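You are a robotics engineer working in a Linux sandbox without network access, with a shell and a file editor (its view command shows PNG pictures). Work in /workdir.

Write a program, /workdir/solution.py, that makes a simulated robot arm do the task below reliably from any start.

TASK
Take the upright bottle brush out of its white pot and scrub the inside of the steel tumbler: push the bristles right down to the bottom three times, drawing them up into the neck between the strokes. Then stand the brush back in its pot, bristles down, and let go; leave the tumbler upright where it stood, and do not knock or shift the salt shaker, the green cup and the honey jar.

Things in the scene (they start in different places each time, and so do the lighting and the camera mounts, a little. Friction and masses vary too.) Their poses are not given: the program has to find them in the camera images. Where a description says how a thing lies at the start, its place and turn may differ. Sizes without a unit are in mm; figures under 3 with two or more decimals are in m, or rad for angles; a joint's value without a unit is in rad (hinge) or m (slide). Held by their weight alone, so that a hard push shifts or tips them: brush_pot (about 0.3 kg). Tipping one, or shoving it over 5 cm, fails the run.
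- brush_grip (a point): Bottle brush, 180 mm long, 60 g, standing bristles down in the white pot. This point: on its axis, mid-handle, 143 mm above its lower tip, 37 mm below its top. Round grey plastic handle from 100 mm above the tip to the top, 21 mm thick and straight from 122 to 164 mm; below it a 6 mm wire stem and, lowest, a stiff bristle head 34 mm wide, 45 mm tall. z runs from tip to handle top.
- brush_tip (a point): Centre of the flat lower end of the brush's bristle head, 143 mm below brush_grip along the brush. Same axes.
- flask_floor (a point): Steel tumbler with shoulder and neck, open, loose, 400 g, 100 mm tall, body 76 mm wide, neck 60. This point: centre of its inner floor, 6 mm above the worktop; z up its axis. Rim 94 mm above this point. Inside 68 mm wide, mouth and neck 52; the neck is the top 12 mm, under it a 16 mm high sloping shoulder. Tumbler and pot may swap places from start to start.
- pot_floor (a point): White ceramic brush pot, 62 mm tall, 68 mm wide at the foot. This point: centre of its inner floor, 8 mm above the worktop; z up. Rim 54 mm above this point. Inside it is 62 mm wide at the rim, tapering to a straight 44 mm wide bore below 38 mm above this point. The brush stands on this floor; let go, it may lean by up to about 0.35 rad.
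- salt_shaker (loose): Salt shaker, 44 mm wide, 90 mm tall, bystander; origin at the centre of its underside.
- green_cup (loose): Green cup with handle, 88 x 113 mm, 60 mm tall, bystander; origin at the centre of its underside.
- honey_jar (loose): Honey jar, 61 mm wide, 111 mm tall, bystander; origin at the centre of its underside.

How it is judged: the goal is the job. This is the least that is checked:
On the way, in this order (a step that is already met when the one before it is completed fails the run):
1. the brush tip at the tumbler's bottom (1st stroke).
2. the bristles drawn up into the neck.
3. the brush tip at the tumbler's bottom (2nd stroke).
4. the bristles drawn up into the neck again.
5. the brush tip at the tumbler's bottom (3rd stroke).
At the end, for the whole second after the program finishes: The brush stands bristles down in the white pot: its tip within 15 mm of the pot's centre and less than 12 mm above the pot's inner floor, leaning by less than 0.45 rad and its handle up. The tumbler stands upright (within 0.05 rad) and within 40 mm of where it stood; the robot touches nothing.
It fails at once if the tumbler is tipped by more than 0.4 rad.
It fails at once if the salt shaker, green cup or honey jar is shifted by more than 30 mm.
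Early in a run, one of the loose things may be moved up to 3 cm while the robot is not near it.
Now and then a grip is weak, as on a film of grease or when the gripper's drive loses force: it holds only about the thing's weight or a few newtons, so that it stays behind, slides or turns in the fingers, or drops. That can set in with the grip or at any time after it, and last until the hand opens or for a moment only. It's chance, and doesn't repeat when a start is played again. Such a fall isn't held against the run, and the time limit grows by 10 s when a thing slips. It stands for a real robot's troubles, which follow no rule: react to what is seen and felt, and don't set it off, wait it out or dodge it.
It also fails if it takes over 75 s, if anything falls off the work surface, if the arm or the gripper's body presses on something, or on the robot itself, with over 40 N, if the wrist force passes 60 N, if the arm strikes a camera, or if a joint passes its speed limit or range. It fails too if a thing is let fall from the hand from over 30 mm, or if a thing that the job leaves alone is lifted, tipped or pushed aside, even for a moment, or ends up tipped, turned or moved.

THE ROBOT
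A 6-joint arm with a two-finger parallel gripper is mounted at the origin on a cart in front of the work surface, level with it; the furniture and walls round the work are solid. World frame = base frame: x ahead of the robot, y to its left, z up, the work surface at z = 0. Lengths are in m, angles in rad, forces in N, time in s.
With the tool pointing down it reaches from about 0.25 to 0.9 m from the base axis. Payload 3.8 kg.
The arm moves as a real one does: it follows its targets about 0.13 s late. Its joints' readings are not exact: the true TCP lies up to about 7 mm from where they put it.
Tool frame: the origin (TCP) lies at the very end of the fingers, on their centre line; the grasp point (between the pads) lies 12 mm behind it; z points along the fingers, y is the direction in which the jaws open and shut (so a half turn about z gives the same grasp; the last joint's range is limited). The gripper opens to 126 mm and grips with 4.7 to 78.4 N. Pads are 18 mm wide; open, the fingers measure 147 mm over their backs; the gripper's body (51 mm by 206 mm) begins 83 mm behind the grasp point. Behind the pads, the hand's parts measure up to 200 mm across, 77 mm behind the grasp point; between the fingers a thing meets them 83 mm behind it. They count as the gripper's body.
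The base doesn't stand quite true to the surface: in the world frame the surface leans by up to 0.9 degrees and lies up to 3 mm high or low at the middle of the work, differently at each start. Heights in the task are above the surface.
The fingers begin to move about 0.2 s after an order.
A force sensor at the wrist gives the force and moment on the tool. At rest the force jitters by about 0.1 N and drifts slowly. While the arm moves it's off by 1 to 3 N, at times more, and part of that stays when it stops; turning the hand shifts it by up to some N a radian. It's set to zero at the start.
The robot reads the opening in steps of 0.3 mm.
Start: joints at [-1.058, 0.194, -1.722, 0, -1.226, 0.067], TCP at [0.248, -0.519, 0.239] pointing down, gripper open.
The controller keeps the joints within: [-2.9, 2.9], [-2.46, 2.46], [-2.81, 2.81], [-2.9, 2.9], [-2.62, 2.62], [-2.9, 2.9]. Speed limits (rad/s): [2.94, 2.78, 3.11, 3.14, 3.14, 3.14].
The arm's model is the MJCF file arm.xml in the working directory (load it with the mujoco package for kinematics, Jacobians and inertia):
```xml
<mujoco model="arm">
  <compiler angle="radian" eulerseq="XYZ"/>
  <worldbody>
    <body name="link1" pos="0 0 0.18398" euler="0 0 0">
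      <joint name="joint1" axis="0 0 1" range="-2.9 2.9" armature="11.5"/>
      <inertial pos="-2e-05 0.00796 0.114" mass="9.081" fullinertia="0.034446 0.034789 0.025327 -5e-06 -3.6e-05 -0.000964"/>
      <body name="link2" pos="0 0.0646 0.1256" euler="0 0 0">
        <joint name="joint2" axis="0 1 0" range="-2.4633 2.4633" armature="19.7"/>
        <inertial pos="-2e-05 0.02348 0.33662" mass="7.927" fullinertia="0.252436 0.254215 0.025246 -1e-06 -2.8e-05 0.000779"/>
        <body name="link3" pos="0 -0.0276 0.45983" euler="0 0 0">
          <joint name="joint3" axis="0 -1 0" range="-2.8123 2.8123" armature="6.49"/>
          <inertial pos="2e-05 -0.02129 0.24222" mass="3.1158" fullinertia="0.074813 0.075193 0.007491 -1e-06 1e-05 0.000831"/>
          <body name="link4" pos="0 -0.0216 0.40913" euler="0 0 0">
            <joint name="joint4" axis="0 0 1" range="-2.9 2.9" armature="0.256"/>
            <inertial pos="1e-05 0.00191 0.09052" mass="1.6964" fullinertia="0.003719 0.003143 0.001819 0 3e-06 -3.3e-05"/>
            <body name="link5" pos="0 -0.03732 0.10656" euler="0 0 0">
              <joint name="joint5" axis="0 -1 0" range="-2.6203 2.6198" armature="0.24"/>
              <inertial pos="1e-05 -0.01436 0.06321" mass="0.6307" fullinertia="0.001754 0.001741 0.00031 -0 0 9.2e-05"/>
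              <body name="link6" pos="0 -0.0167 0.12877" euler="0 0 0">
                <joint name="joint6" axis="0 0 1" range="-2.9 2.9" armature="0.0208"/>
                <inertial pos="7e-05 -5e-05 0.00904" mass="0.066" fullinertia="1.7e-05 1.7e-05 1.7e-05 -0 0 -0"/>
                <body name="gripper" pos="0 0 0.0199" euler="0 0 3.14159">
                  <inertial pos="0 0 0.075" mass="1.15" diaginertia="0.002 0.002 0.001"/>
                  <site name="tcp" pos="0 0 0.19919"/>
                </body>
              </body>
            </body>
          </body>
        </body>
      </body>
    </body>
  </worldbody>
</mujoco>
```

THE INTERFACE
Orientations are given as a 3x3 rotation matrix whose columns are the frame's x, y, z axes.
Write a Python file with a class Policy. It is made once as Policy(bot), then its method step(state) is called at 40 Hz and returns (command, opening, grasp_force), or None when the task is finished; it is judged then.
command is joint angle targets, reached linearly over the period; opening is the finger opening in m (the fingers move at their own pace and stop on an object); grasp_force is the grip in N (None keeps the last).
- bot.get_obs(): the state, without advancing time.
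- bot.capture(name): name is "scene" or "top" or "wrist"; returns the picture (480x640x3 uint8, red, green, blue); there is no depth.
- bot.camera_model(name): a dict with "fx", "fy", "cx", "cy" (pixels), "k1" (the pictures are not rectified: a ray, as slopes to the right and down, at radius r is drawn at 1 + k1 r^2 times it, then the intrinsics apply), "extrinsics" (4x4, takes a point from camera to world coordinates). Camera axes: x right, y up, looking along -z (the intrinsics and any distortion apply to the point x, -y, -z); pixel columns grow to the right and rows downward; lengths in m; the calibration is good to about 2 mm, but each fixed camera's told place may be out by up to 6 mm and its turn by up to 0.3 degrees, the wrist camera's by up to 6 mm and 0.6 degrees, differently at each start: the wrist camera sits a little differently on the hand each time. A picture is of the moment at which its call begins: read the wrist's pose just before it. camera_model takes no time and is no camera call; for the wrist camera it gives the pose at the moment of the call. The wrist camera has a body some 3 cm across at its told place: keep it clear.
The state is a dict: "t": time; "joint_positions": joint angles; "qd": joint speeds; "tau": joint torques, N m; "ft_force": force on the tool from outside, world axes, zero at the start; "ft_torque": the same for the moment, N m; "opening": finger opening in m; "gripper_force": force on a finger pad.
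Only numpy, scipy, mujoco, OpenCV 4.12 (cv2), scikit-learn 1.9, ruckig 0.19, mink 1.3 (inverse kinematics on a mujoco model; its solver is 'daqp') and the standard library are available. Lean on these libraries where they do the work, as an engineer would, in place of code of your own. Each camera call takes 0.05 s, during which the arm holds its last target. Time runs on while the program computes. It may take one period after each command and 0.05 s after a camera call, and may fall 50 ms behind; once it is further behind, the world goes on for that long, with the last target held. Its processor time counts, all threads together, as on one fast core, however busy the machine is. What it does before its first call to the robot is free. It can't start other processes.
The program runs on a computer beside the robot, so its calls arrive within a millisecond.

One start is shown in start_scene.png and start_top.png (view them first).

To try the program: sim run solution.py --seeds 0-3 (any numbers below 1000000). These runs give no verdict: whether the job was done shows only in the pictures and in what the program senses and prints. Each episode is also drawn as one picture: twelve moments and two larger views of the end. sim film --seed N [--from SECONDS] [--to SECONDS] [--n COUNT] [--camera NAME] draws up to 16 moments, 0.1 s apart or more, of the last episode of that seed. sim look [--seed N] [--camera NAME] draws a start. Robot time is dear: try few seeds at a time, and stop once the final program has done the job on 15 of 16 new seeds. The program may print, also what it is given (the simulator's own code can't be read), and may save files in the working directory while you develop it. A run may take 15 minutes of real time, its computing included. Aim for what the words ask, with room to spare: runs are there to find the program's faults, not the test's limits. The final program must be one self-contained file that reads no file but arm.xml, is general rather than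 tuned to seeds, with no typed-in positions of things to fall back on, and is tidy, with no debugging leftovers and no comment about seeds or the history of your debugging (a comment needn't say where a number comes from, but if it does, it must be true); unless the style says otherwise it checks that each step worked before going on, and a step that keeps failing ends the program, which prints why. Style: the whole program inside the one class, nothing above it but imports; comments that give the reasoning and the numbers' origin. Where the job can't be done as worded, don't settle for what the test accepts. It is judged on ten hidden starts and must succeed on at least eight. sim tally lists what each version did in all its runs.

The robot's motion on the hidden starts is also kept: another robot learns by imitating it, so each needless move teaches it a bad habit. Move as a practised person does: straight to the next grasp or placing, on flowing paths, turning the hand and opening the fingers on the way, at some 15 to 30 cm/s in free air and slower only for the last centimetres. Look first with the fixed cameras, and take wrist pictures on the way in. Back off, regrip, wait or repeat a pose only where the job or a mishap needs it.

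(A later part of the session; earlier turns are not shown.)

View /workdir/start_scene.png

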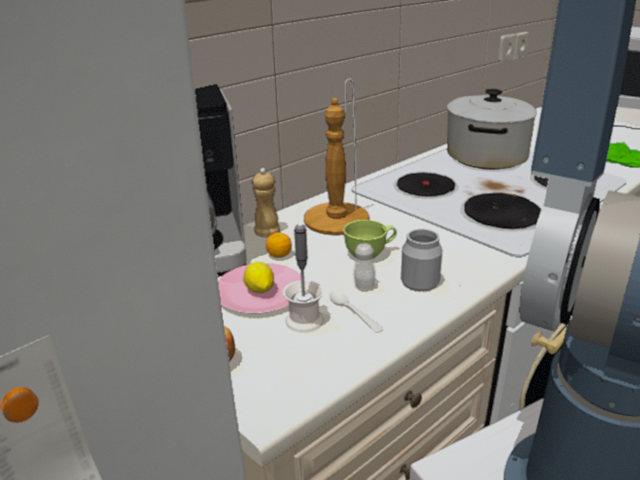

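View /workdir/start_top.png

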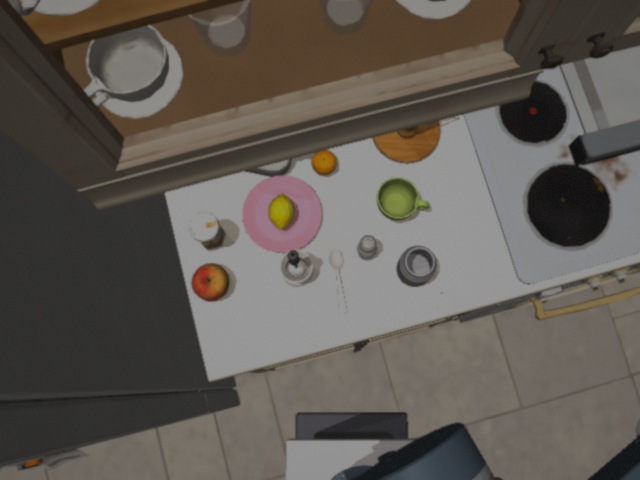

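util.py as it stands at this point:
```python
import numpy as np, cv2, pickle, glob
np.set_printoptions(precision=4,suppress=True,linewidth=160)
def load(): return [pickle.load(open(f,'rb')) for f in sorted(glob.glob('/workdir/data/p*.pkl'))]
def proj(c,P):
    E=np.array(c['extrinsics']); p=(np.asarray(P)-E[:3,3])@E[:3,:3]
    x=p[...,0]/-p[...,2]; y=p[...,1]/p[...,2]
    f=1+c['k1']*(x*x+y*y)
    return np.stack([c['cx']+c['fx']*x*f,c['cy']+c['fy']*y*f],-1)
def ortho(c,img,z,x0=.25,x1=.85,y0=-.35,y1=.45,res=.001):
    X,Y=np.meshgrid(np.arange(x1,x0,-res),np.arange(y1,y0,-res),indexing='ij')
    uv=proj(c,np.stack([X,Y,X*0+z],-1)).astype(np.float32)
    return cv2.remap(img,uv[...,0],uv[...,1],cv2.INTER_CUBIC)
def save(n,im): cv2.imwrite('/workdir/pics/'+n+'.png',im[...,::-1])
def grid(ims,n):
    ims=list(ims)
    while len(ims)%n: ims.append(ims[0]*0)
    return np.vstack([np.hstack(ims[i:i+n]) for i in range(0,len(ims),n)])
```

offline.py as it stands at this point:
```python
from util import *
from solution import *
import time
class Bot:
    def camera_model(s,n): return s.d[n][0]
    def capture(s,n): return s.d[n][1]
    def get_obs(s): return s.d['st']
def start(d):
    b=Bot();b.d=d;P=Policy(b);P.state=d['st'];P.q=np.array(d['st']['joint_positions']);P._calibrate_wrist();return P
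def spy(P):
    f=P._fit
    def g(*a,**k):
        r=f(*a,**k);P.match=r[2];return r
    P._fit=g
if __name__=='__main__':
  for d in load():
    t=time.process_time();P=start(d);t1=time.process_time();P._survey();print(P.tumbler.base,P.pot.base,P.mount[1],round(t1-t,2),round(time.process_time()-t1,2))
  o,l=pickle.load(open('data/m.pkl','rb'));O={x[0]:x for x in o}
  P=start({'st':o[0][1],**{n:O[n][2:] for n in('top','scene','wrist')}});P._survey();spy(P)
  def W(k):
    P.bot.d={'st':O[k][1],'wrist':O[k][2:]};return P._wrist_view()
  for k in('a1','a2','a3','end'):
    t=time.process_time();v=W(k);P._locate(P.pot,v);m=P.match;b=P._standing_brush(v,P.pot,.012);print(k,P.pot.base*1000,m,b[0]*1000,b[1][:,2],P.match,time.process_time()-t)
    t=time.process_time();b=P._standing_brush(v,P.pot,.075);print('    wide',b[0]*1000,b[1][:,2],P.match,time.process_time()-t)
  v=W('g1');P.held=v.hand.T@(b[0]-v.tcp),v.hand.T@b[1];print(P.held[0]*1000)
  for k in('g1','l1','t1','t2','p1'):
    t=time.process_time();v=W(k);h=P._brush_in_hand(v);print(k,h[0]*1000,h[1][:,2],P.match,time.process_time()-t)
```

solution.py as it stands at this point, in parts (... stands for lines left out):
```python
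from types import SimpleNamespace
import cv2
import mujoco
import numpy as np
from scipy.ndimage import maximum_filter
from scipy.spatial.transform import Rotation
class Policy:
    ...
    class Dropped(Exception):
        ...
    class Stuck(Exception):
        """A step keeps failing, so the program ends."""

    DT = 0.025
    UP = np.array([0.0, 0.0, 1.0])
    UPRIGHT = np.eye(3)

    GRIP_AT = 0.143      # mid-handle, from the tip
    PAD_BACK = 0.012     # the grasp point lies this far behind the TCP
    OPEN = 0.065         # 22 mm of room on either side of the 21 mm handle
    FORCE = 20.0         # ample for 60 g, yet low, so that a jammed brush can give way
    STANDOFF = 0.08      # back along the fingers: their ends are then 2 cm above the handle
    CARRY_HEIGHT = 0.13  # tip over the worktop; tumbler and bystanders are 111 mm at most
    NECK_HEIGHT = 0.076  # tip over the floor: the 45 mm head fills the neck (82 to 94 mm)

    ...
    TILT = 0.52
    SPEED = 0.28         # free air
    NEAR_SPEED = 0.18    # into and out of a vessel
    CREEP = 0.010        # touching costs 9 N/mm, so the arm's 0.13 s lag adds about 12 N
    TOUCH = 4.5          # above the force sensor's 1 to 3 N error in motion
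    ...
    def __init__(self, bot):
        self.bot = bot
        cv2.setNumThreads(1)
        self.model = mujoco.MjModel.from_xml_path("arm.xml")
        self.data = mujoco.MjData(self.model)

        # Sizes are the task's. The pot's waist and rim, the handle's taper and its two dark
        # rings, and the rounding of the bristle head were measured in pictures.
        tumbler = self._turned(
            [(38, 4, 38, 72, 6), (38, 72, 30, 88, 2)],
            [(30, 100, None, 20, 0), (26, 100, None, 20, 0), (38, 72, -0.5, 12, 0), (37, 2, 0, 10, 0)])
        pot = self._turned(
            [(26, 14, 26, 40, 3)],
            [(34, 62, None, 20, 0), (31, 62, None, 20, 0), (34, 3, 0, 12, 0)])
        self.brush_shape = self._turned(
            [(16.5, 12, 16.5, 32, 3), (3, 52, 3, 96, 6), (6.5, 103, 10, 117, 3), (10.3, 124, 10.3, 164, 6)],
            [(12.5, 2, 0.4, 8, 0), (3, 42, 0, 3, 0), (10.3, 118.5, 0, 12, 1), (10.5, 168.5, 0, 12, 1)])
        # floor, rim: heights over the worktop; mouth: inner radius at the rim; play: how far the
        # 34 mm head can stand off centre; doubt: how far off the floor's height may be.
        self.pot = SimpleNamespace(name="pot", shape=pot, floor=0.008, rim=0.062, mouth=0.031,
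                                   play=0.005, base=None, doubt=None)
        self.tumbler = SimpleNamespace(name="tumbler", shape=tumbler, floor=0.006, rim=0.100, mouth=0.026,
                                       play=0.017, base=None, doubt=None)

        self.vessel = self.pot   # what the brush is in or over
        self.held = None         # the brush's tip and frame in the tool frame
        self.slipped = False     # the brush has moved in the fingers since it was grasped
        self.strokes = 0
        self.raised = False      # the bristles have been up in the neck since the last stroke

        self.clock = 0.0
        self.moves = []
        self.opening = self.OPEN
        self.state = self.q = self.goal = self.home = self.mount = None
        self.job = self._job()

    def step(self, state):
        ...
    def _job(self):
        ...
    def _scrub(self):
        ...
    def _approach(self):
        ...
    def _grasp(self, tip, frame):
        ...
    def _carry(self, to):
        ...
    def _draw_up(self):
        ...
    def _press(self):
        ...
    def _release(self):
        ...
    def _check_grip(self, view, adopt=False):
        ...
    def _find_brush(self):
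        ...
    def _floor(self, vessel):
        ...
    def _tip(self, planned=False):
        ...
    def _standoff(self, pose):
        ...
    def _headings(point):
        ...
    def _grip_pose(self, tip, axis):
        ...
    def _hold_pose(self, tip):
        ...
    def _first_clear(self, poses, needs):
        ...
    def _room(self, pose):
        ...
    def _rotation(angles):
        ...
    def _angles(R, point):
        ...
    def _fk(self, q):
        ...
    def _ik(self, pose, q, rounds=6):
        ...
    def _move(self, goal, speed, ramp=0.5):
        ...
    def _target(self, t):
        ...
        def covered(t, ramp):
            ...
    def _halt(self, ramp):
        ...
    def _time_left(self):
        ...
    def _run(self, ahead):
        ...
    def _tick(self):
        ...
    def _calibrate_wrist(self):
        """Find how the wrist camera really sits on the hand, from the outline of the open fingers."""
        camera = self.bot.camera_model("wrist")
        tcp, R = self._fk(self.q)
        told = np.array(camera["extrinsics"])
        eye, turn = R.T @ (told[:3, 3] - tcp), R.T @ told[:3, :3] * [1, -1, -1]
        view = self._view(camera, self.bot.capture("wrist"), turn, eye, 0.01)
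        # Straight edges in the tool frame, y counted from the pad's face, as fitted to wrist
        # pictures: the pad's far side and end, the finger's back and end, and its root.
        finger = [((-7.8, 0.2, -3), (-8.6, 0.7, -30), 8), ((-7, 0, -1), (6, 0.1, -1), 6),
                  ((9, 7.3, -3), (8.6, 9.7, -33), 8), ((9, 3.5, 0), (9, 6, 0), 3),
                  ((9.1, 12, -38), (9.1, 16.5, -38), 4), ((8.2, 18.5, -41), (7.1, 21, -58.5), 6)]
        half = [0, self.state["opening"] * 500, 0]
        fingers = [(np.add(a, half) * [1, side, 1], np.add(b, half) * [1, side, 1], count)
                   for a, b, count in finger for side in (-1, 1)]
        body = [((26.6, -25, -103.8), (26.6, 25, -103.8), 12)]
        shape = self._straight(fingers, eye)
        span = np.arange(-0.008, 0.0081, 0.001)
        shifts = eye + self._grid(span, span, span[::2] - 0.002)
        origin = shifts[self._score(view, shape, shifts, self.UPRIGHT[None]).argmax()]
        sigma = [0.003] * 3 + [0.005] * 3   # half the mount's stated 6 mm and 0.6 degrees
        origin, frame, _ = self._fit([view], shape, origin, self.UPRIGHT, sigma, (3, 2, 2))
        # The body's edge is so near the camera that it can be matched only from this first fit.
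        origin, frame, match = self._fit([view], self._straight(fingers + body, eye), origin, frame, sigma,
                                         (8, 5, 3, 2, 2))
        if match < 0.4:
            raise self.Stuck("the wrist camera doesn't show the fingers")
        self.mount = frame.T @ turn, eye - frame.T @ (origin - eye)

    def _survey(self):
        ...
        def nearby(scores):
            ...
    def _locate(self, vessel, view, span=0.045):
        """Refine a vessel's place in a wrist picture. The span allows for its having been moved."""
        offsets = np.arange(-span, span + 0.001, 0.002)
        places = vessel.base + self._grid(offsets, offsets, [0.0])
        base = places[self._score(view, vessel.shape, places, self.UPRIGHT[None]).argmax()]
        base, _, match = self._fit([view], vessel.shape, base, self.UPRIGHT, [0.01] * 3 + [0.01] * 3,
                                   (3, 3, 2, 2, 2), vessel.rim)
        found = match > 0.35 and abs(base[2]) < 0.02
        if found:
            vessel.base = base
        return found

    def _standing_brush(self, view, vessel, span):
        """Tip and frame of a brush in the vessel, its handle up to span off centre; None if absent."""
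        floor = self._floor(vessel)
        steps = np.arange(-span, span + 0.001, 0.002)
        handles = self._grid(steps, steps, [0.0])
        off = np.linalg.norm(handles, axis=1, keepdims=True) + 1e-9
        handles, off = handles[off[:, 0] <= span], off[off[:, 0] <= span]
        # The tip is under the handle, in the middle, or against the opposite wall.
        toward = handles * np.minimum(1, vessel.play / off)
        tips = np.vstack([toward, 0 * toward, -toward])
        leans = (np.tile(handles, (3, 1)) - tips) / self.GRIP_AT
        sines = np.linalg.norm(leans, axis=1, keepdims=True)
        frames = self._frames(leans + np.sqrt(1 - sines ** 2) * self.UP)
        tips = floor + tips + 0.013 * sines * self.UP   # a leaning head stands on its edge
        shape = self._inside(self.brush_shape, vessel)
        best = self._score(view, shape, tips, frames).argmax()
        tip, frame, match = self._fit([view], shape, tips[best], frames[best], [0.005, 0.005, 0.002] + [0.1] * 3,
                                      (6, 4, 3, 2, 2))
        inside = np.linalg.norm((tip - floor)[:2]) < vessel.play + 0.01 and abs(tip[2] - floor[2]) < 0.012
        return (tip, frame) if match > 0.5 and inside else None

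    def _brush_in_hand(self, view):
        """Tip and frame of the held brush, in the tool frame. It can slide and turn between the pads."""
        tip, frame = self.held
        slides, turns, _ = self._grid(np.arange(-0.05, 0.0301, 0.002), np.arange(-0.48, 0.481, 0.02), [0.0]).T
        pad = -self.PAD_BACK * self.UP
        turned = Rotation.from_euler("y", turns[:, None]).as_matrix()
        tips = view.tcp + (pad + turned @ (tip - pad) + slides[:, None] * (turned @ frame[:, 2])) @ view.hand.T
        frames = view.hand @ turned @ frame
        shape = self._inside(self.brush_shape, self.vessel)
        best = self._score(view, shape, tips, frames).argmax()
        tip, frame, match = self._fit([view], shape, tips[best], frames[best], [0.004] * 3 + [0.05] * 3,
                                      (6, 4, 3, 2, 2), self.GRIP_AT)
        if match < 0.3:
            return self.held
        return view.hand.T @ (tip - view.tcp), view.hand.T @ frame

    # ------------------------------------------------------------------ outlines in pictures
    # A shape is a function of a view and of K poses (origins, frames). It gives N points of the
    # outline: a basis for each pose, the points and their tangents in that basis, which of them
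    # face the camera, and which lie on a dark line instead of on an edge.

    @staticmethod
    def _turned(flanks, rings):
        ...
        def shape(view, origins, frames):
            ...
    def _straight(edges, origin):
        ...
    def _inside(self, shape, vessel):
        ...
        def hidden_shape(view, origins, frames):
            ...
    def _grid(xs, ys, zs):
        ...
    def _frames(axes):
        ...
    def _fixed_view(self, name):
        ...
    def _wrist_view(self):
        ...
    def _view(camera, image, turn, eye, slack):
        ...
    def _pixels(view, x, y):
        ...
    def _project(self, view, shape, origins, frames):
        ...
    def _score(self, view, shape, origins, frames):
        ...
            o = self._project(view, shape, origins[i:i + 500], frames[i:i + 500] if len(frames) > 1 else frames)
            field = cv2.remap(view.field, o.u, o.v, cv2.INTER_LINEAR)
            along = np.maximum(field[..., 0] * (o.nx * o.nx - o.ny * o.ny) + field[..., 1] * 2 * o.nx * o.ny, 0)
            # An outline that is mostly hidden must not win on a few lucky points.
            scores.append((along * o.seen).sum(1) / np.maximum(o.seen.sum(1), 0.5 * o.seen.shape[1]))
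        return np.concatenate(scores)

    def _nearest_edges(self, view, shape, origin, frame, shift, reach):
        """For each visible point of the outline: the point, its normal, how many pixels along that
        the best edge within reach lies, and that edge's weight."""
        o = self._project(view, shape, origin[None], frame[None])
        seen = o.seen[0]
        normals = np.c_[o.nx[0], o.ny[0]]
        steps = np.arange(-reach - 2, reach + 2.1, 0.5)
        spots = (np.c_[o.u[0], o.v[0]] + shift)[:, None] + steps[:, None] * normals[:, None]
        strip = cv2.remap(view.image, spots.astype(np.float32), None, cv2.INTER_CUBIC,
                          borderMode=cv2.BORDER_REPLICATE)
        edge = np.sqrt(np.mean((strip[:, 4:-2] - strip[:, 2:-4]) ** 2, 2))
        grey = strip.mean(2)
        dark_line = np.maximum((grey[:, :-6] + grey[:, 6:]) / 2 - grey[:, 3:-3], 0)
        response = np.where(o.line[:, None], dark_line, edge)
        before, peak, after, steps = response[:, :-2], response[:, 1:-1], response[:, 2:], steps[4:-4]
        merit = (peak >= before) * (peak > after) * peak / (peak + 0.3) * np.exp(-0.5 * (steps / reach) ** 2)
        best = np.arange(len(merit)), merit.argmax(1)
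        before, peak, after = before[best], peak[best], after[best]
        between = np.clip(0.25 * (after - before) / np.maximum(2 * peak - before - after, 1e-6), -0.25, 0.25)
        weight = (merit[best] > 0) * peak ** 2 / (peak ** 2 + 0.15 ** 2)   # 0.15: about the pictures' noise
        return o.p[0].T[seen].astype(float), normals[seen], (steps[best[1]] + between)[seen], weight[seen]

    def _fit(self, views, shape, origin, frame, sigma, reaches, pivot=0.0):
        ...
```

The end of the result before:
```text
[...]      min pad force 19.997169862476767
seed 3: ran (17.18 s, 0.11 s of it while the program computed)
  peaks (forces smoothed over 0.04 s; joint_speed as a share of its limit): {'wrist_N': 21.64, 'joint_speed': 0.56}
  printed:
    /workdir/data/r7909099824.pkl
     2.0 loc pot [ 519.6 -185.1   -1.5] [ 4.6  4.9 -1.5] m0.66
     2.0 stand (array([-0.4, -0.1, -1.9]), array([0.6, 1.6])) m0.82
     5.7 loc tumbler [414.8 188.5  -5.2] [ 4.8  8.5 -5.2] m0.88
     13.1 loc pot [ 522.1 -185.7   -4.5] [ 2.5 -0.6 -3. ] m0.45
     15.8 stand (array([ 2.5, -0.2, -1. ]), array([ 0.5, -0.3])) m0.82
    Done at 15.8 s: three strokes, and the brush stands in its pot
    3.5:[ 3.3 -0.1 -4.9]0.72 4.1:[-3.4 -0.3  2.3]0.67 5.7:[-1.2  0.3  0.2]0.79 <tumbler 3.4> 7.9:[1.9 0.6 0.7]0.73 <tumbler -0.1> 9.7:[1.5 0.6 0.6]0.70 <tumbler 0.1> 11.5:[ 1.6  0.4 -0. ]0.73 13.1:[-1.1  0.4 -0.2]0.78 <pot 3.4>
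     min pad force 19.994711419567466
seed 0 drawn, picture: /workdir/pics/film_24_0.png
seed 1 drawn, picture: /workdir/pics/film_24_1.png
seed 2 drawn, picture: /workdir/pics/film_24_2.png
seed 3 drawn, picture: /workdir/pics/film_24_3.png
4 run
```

```bash
cd /workdir; cat > show.py <<'E'
from util import *
import sys
pics,log=pickle.load(open(sys.argv[1],'rb'));ims=[]
idx=[int(a) for a in sys.argv[2:]] or range(3,len(pics))
for i in idx:
    st,c,img,R,e,fits=pics[i];f=3
    I=cv2.resize((255*(img/255.)**.6).astype(np.uint8),None,fx=f,fy=f,interpolation=cv2.INTER_CUBIC)
    for k,P in enumerate(fits):
        for p in P: cv2.circle(I,tuple(((p+.5)*f-.5).round().astype(int).tolist()),1,[(0,255,0),(255,0,0),(0,0,255)][k%3],-1)
    u=int(np.clip(np.vstack(fits)[:,0].mean() if fits else 320,80,560))
    I=I[60*f:390*f,(u-80)*f:(u+80)*f].copy();cv2.putText(I,'%d t%.1f'%(i,st['t']),(5,25),0,.8,(255,0,0),2);ims.append(I)
save('a',grid(ims[:8],4))
E
python show.py data/r7909599856.pkl 3 4 5 6 7 9 12 13; cp pics/a.png pics/b.png; python show.py data/r7908503634.pkl 3 4 5 6 7 8 9 12
```

View /workdir/pics/b.png

View /workdir/pics/a.png

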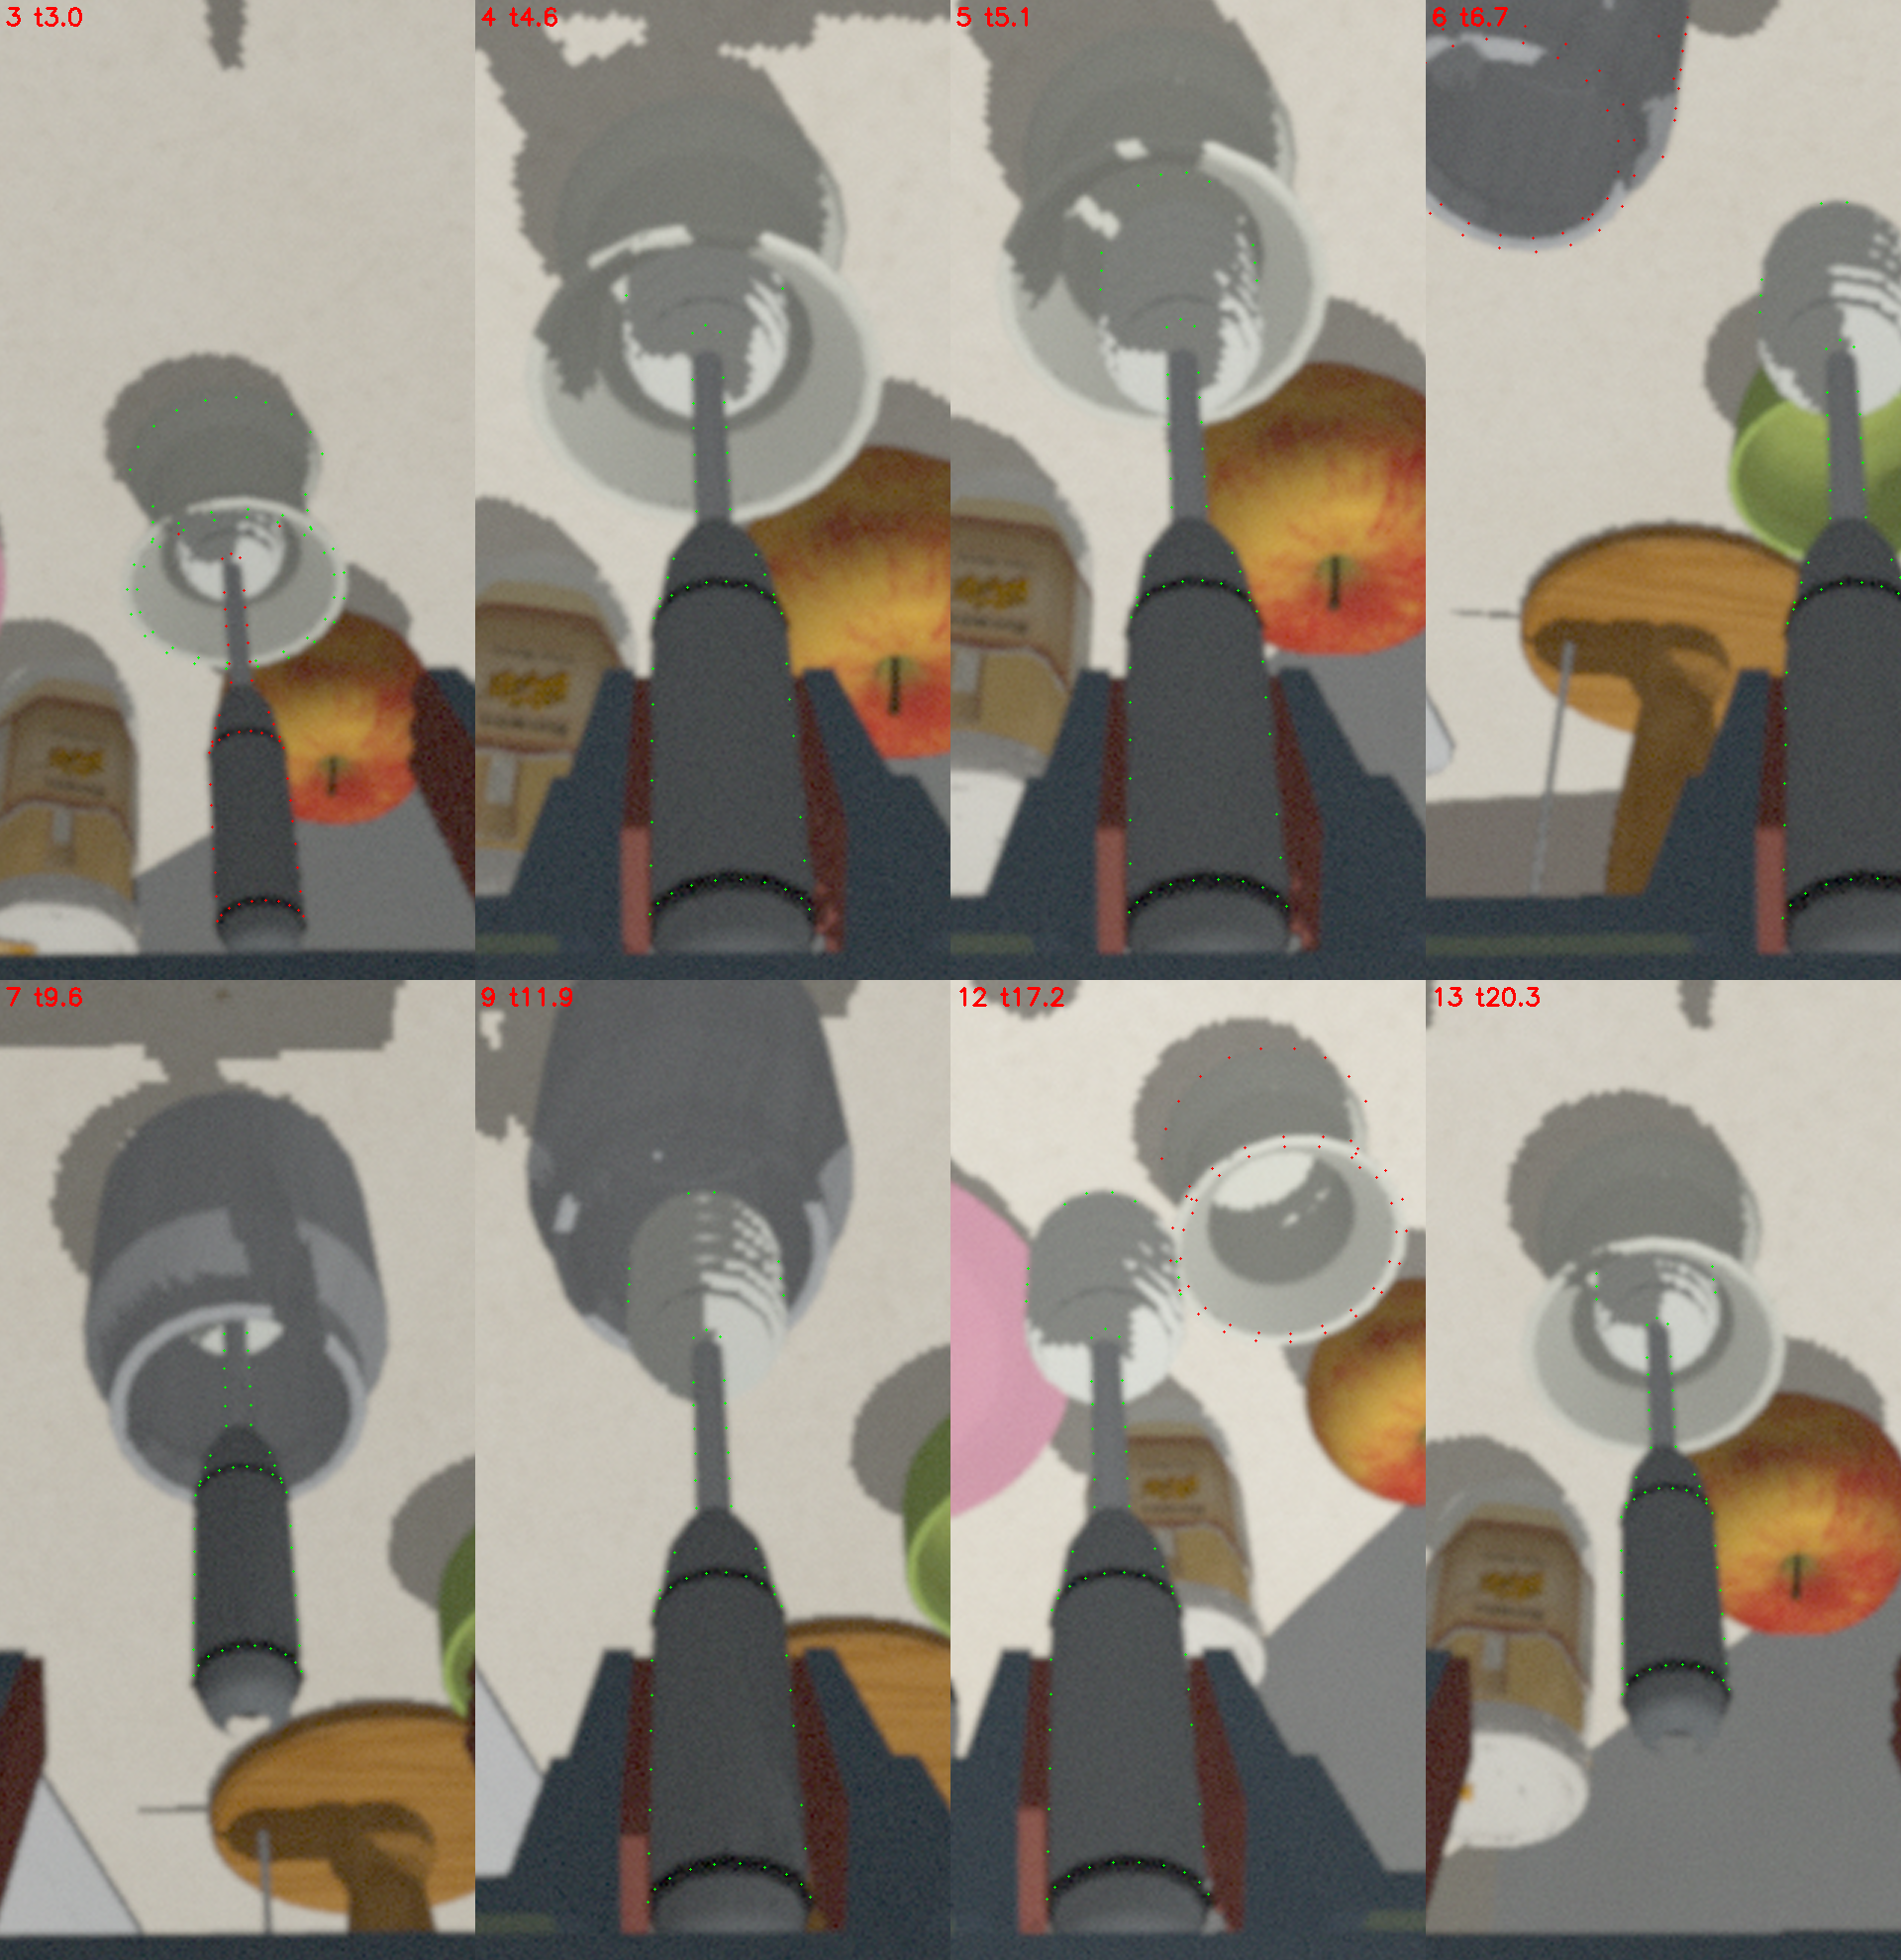

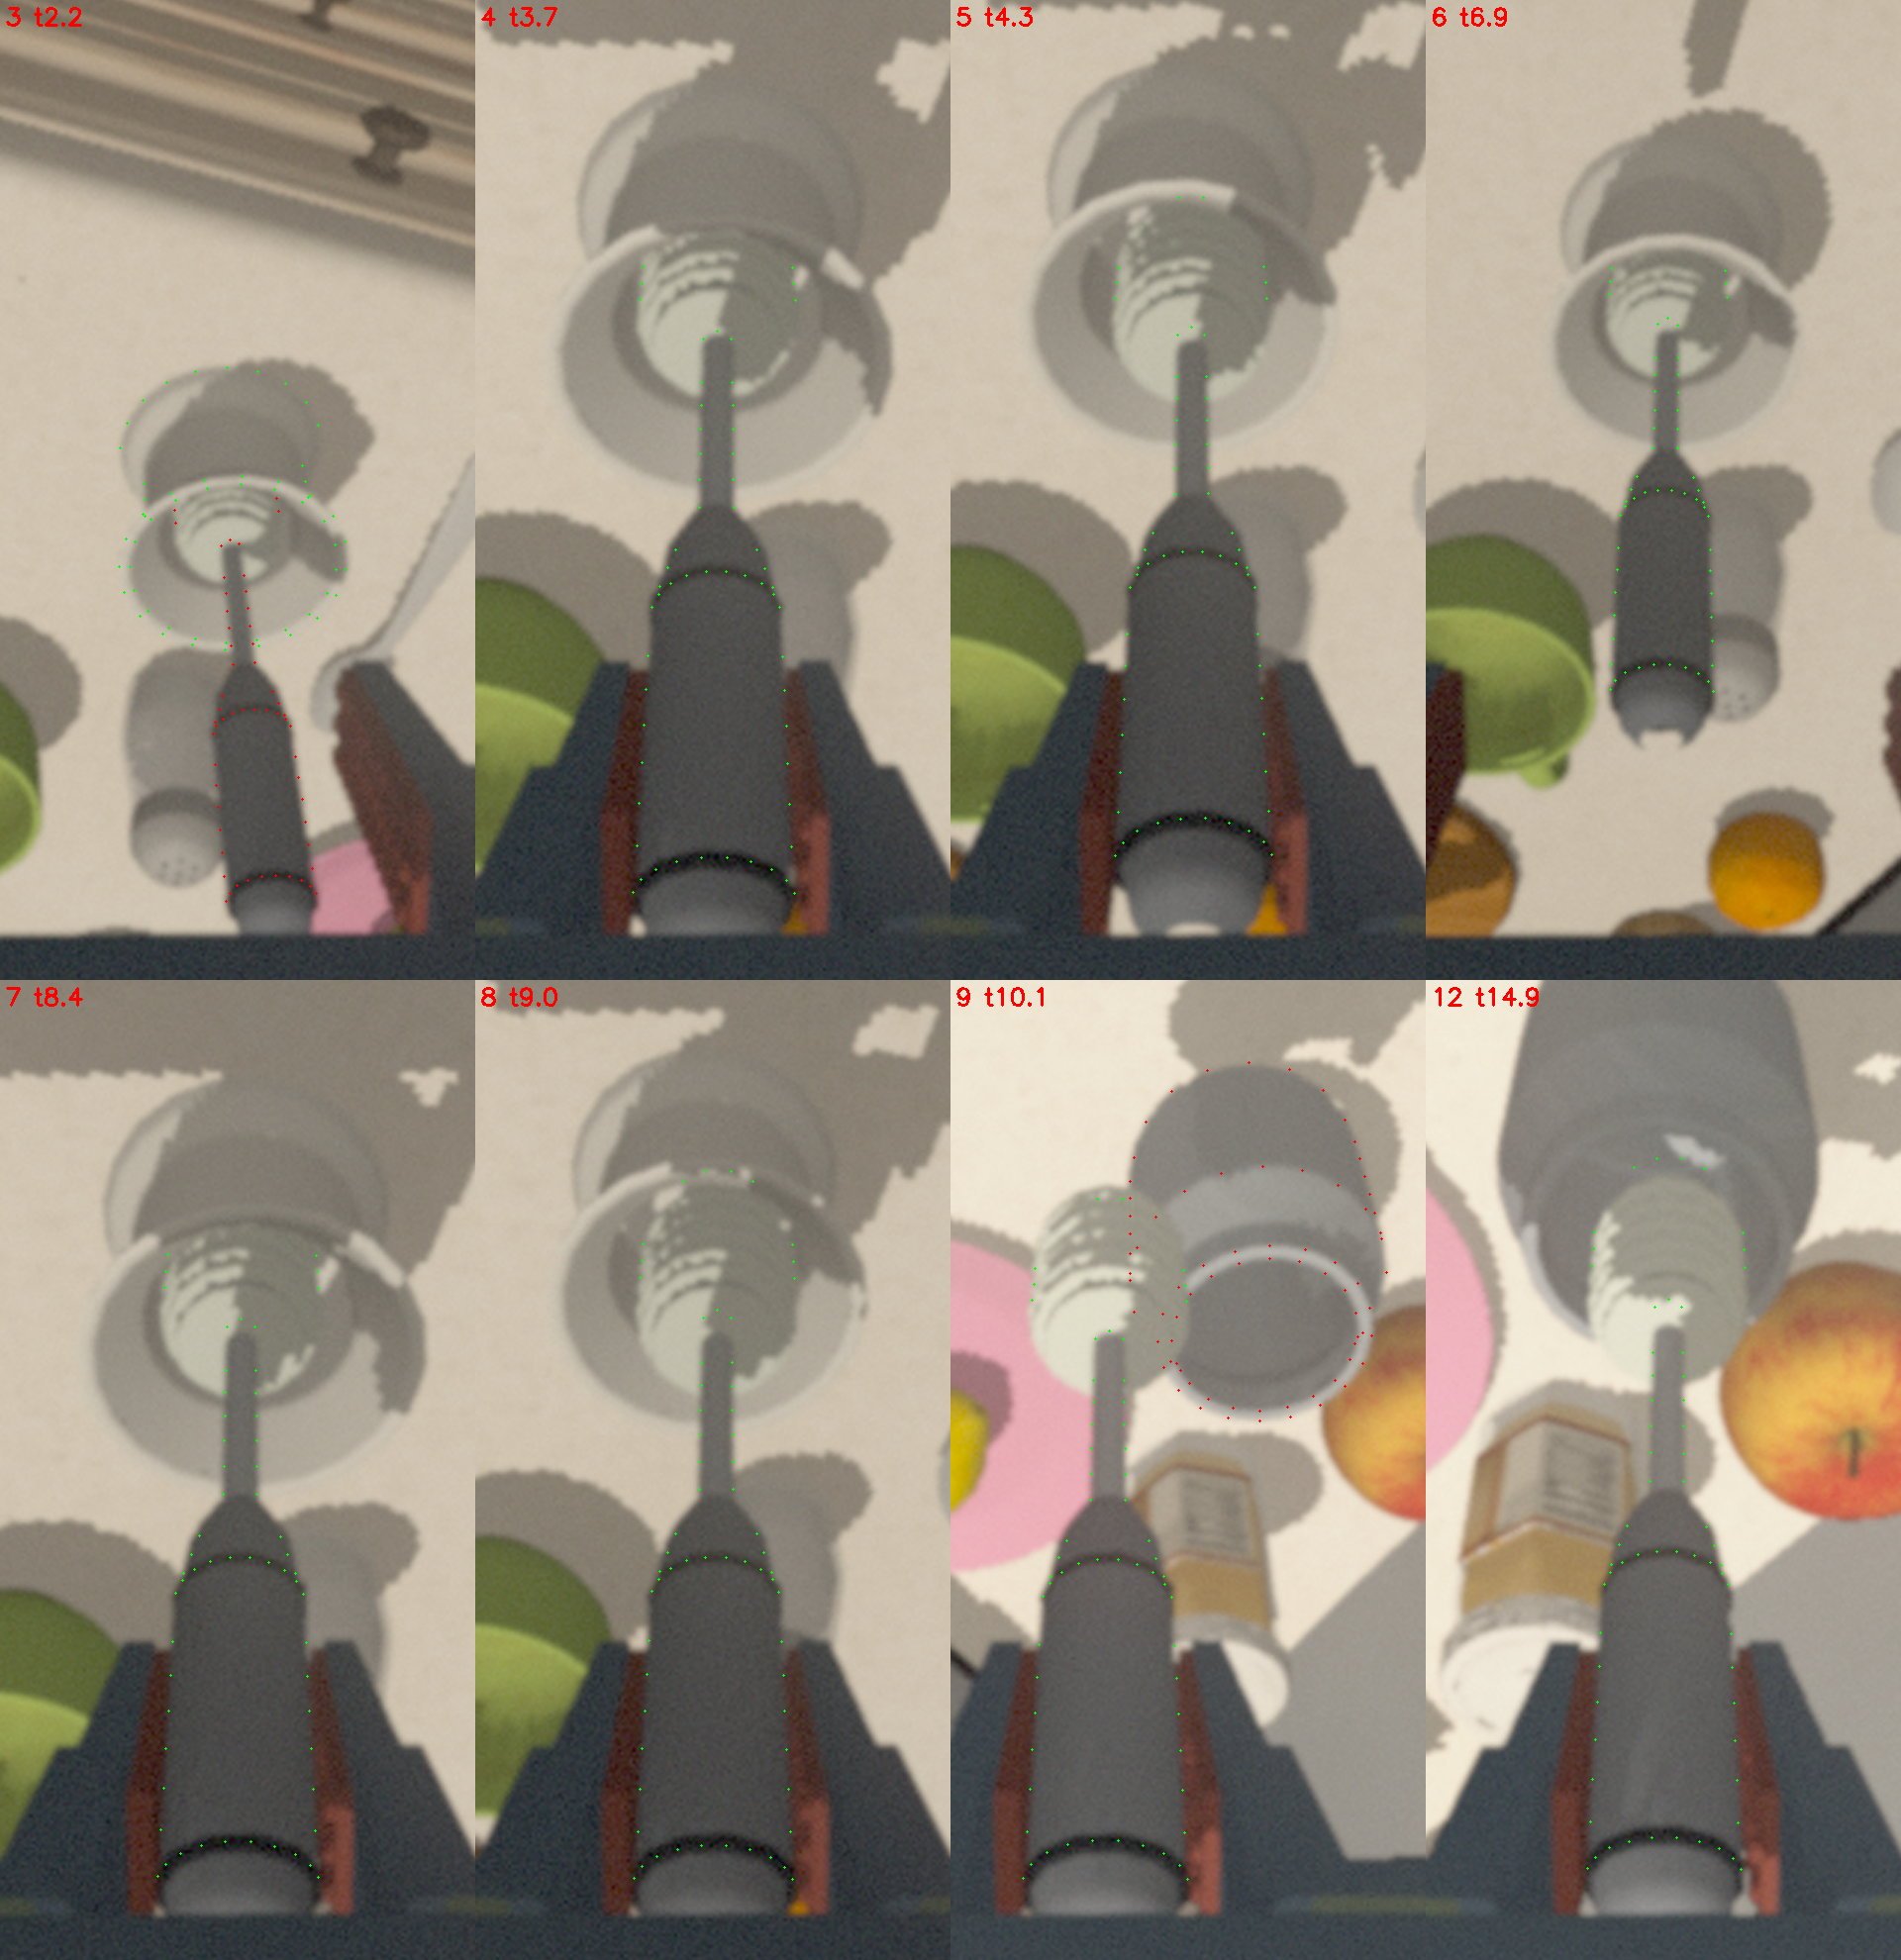

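```bash
cd /workdir; cat > ed.py <<'E'
s=open('/workdir/solution.py').read()
def rep(a,b):
    global s
    assert s.count(a)==1,(s.count(a),a)
    s=s.replace(a,b)
def between(a,b,new):
    global s
    i=s.index(a);j=s.index(b,i);s=s[:i]+new+s[j:]
def done():
    open('/workdir/solution.py','w').write(s);open('/workdir/dev.py','w').write(s+open('/workdir/wrap.txt').read())
E
python - <<'E'
from ed import *
rep("[(34, 62, None, 20, 0), (31, 62, None, 20, 0), (34, 3, 0, 12, 0)])","[(34, 62, None, 20, 0), (31, 62, None, 20, 0), (22, 46, None, 14, 0), (34, 3, 0, 12, 0)])")
rep("[(12.5, 2, 0.4, 8, 0), (3, 42, 0, 3, 0), (10.3, 118.5, 0, 12, 1), (10.5, 168.5, 0, 12, 1)])","[(12.5, 2, 0.4, 10, 0), (3, 44.5, 0, 7, 0), (10.3, 118.5, 0, 12, 1), (10.5, 168.5, 0, 12, 1)])")
between("        offsets = np.arange(-span, span + 0.001, 0.002)\n        places = vessel.base","        found = match",'''        steps = np.arange(-span, span + 0.001, 0.0025)
        base = self._best(view, vessel.shape, vessel.base + self._grid(steps, steps, [0.0]))
        # At a wrong height the rim's inner edge gets taken for its outer one, so heights are tried too.
        sight = base + vessel.rim * self.UP - view.eye
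        x, y, z = self._grid(*[np.arange(-0.004, 0.0041, 0.001)] * 2, np.arange(-0.012, 0.0121, 0.002)).T
        base = self._best(view, vessel.shape, base + np.c_[x, y, 0 * z] + np.outer(z, sight / sight[2]))
        base, _, match = self._fit([view], vessel.shape, base, self.UPRIGHT, [0.004] * 3 + [0.01] * 3,
                                   (2, 2, 2), vessel.rim)
''')
rep("        origin = shifts[self._score(view, shape, shifts, self.UPRIGHT[None]).argmax()]\n","        origin = self._best(view, shape, shifts)\n")
rep("    def _nearest_edges(",'''    def _best(self, view, shape, origins):
        return origins[self._score(view, shape, origins, self.UPRIGHT[None]).argmax()]

    def _nearest_edges(''')
between("        shape = self._inside(self.brush_shape, vessel)\n        best","        inside = np","        tip, frame, match = self._fit_brush(view, vessel, tips, frames)\n")
between("        shape = self._inside(self.brush_shape, self.vessel)","        if match < 0.3","        tip, frame, match = self._fit_brush(view, self.vessel, tips, frames)\n")
rep("    # ------------------------------------------------------------------ outlines in pictures",'''    def _fit_brush(self, view, vessel, tips, frames):
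        """The best of these poses of the brush, refined; with its match."""
        shape = self._inside(self.brush_shape, vessel)
        sigma = [0.003] * 3 + [0.04] * 3
        best = self._score(view, shape, tips, frames).argmax()
        tip, frame, _ = self._fit([view], shape, tips[best], frames[best], sigma, (5, 3, 2), self.GRIP_AT)
        # The two rings are matched first, and leave the brush free to swing towards or away from
        # the camera with each ring staying on its line of sight. The head has to settle that.
        rings = tip + np.outer(self.RINGS, frame[:, 2])
        sights = (rings - view.eye) / np.linalg.norm(rings - view.eye, axis=1, keepdims=True)
        side = np.cross(*sights) / np.linalg.norm(np.cross(*sights))
        turns = Rotation.from_rotvec(np.outer(np.arange(-0.16, 0.161, 0.005), side)).as_matrix()
        frames = turns @ frame
        depths = np.diff(self.RINGS) * frames[:, :, 2] @ np.linalg.pinv(sights * [[-1], [1]])
        tips = view.eye + depths[:, :1] * sights[0] - self.RINGS[0] * frames[:, :, 2]
        best = self._score(view, shape, tips, frames).argmax()
        return self._fit([view], shape, tips[best], frames[best], sigma, (2, 2), self.GRIP_AT)

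    # ------------------------------------------------------------------ outlines in pictures''')
rep("    PAD_BACK =","    RINGS = np.array([0.1185, 0.1685])   # the handle's two dark rings, from the tip\n    PAD_BACK =")
done()
E
cat > replay.py <<'E'
from offline import *
import sys
np.set_printoptions(precision=1,suppress=True)
def rerun(f):
    pics,log=pickle.load(open(f,'rb'));print(f)
    P=start({'st':pics[0][0],'wrist':pics[0][1:3],'top':pics[1][1:3],'scene':pics[2][1:3]});P._survey();spy(P);b0={v.name:v.base.copy() for v in(P.pot,P.tumbler)};prev=False
    for i,(st,c,img,*_) in enumerate(pics):
        if i<3 or c['fx']>500:continue
        P.bot.d={'st':st,'wrist':(c,img)};v=P._wrist_view();ves=min((P.pot,P.tumbler),key=lambda x:np.linalg.norm((x.base-v.tcp)[:2]));P.vessel=ves
        held=st['opening']<.03;t=time.process_time();old=ves.base.copy();ves.base=b0[ves.name].copy();P._locate(ves,v);s='%2d %4.1f %-7s %s m%.2f'%(i,st['t'],ves.name,ves.base*1e3,P.match)
        if held and abs(v.tcp-ves.base)[:2].max()<.025: ves.base=old;s+='*'
        if not held:
            b=P._standing_brush(v,ves,.012 if i==3 else .075);s+=' stand %s m%.2f'%(b and (b[0]*1e3,b[1][:2,2]*100),P.match);br=b or br
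        else:
            if not prev:P.held=v.hand.T@(br[0]-v.tcp),v.hand.T@br[1];s+=' pred %s'%(P.held[0]*1e3)
            h=P._brush_in_hand(v);s+=' held %s %.3f m%.2f'%(h[0]*1e3,h[1][0,2],P.match)
            if not prev:P.held=h
        prev=held;print(s,round(time.process_time()-t,2))
if __name__=='__main__':
  for f in sys.argv[1:]:rerun(f)
E
python replay.py data/r*.pkl
```

```text
data/r7908503634.pkl
 3  2.2 pot     [457.9 -32.3   3.4] m0.54 stand (array([462. , -29.4,   3.1]), array([3.6, 3.5])) m0.76 0.07
 4  3.7 pot     [447.9 -42.3   4. ] m0.54* pred [ 62.7   9.8 126.9] held [ 62.7   9.8 126.9] -0.527 m0.22 0.11
 5  4.3 pot     [449.1 -42.8  13.8] m0.51* held [ 62.7   9.8 126.9] -0.527 m0.18 0.1
 6  6.9 pot     [447.9 -43.    4.1] m0.59 stand (array([447.2, -43.9,  16.7]), array([ 1.3, -0.7])) m0.78 0.31
 7  8.4 pot     [448.  -42.5   3.9] m0.56* pred [ 67.6   0.1 105.9] held [ 67.7   0.3 109.4] -0.456 m0.75 0.1
 8  9.0 pot     [448.7 -42.3  13.1] m0.48* held [ 67.2   0.5 109.6] -0.453 m0.73 0.12
 9 10.1 tumbler [466.  223.6   0.1] m0.76 held [ 67.1   0.5 110.5] -0.455 m0.75 0.11
10 12.6 tumbler [467.4 209.5   1.7] m0.81 stand (array([465.2, 207.6,  14.5]), array([0.6, 0.2])) m0.74 0.31
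11 14.1 tumbler [466.5 209.1   2.3] m0.62* pred [ 69.9   0.3 108.2] held [ 76.2   0.3 113.8] -0.539 m0.60 0.12
12 14.9 tumbler [467.5 208.4   4. ] m0.58* held [ 69.6   0.6 111.5] -0.471 m0.74 0.1
13 17.0 tumbler [467.5 209.5   5.5] m0.59* held [ 79.4   1.  113.7] -0.566 m0.67 0.11
14 18.8 tumbler [466.7 208.7  10.9] m0.64* held [ 75.    0.7 112.9] -0.520 m0.63 0.11
15 19.8 pot     [444.3 -55.6   4. ] m0.60 held [ 69.4   0.6 112.1] -0.472 m0.69 0.1
16 22.9 pot     [448.1 -42.7   3.9] m0.56 stand (array([448.9, -42.2,  15.5]), array([-2.6,  1.7])) m0.78 0.31
data/r7908684438.pkl
 3  2.9 pot     [467.2 217.1  -6.4] m0.41 stand (array([465.1, 210. ,  10. ]), array([-1.2, -0.9])) m0.81 0.08
 4  4.5 pot     [457.6 193.    3.4] m0.65* pred [ 56.3   3.5 113.8] held [ 79.2   2.8 110.9] -0.547 m0.37 0.11
 5  5.0 pot     [455.1 195.7  13.9] m0.55* held [ 79.2   2.8 110.9] -0.547 m0.24 0.12
 6  6.4 tumbler [ 524.3 -165.6   -3.2] m0.72 held [ 71.   -0.7 103.7] -0.450 m0.77 0.11
 7  8.9 tumbler [ 523.8 -150.2    2.4] m0.78* held [ 20.3   3.  168.6] -0.067 m0.38 0.11
 8 10.7 tumbler [ 523.7 -150.4    2.3] m0.75* held [ 24.8   1.  156.8] -0.085 m0.43 0.11
 9 12.5 tumbler [ 523.3 -150.2    8.1] m0.82* held [ 71.2  -0.2 103.9] -0.452 m0.68 0.11
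10 14.0 pot     [447.7 207.5   2.6] m0.65 held [ 71.9   0.  104. ] -0.460 m0.74 0.11
11 17.2 pot     [453.6 201.4  -5.2] m0.54 stand (array([452.7, 197.5,  13.1]), array([-1.2, -0.7])) m0.76 0.3
data/r7909099824.pkl
 3  2.0 pot     [ 535.3 -177.8   -1.7] m0.59 stand (array([ 531.8, -178.6,    8.7]), array([-1.7,  0.5])) m0.79 0.07
 4  3.6 pot     [ 519.5 -185.5   -0.7] m0.43* pred [ 58.6   7.2 115. ] held [ 76.4   8.6 116.8] -0.567 m0.38 0.1
 5  4.2 pot     [ 521.6 -185.3    7.8] m0.36* held [ 78.5   7.9 117. ] -0.586 m0.33 0.09
 6  5.7 tumbler [407.4 201.4  -6.3] m0.85 held [109.6   6.7  93.8] -0.778 m0.35 0.1
 7  7.9 tumbler [415.5 189.6   1.8] m0.45* held [ 76.4   8.6 116.8] -0.567 m0.23 0.11
 8  9.8 tumbler [415.9 190.    0.1] m0.41* held [ 76.4   8.6 116.8] -0.567 m0.20 0.1
 9 11.5 tumbler [415.8 190.    3.5] m0.56* held [ 76.4   8.6 116.8] -0.567 m0.24 0.1
10 13.1 pot     [ 523.3 -199.5   -4.1] m0.51 held [ 76.4   8.6 116.8] -0.567 m0.20 0.1
11 15.8 pot     [ 520.1 -184.6   -2. ] m0.56 stand (array([ 521.6, -185.5,   12.6]), array([-2.5, -0.3])) m0.72 0.3
data/r7909599856.pkl
 3  3.0 pot     [469.9 233.1   8.1] m0.52 stand (array([470.8, 235.1,  15.1]), array([-1.2, -1.1])) m0.84 0.07
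 4  4.6 pot     [464.2 219.9   7.8] m0.56* pred [ 55.6   2.4 113.5] held [ 73.3  -0.7 106.3] -0.495 m0.60 0.1
 5  5.1 pot     [465.  224.9  11.3] m0.39* held [ 70.3  -0.6 104.9] -0.464 m0.72 0.1
 6  6.7 tumbler [ 513.7 -179.9    1.7] m0.71 held [ 69.6  -0.6 105.2] -0.459 m0.70 0.1
 7  9.6 tumbler [ 513.2 -165.3    1. ] m0.76 stand (array([ 512.8, -165.7,   14.1]), array([-0.8, -0.1])) m0.68 0.31
 8 11.1 tumbler [ 513.6 -165.7    2. ] m0.55* pred [ 69.2  -0.2 105.8] held [ 73.6  -0.8 108.5] -0.521 m0.57 0.1
 9 11.9 tumbler [ 513.3 -166.2    4.2] m0.49* held [ 66.9  -0.1 108.8] -0.458 m0.66 0.1
10 13.8 tumbler [ 514.2 -166.3    4.5] m0.58* held [ 67.   -0.2 109. ] -0.459 m0.72 0.1
11 15.7 tumbler [ 513.5 -165.7   10.7] m0.61* held [ 67.2  -0.2 108.7] -0.460 m0.73 0.11
12 17.2 pot     [458.8 234.2   7. ] m0.67 held [ 69.   -0.1 110.9] -0.483 m0.74 0.1
13 20.3 pot     [462.8 221.4   8.4] m0.64 stand (array([461.2, 220.1,  20.3]), array([-2.3, -1.8])) m0.75 0.3
```

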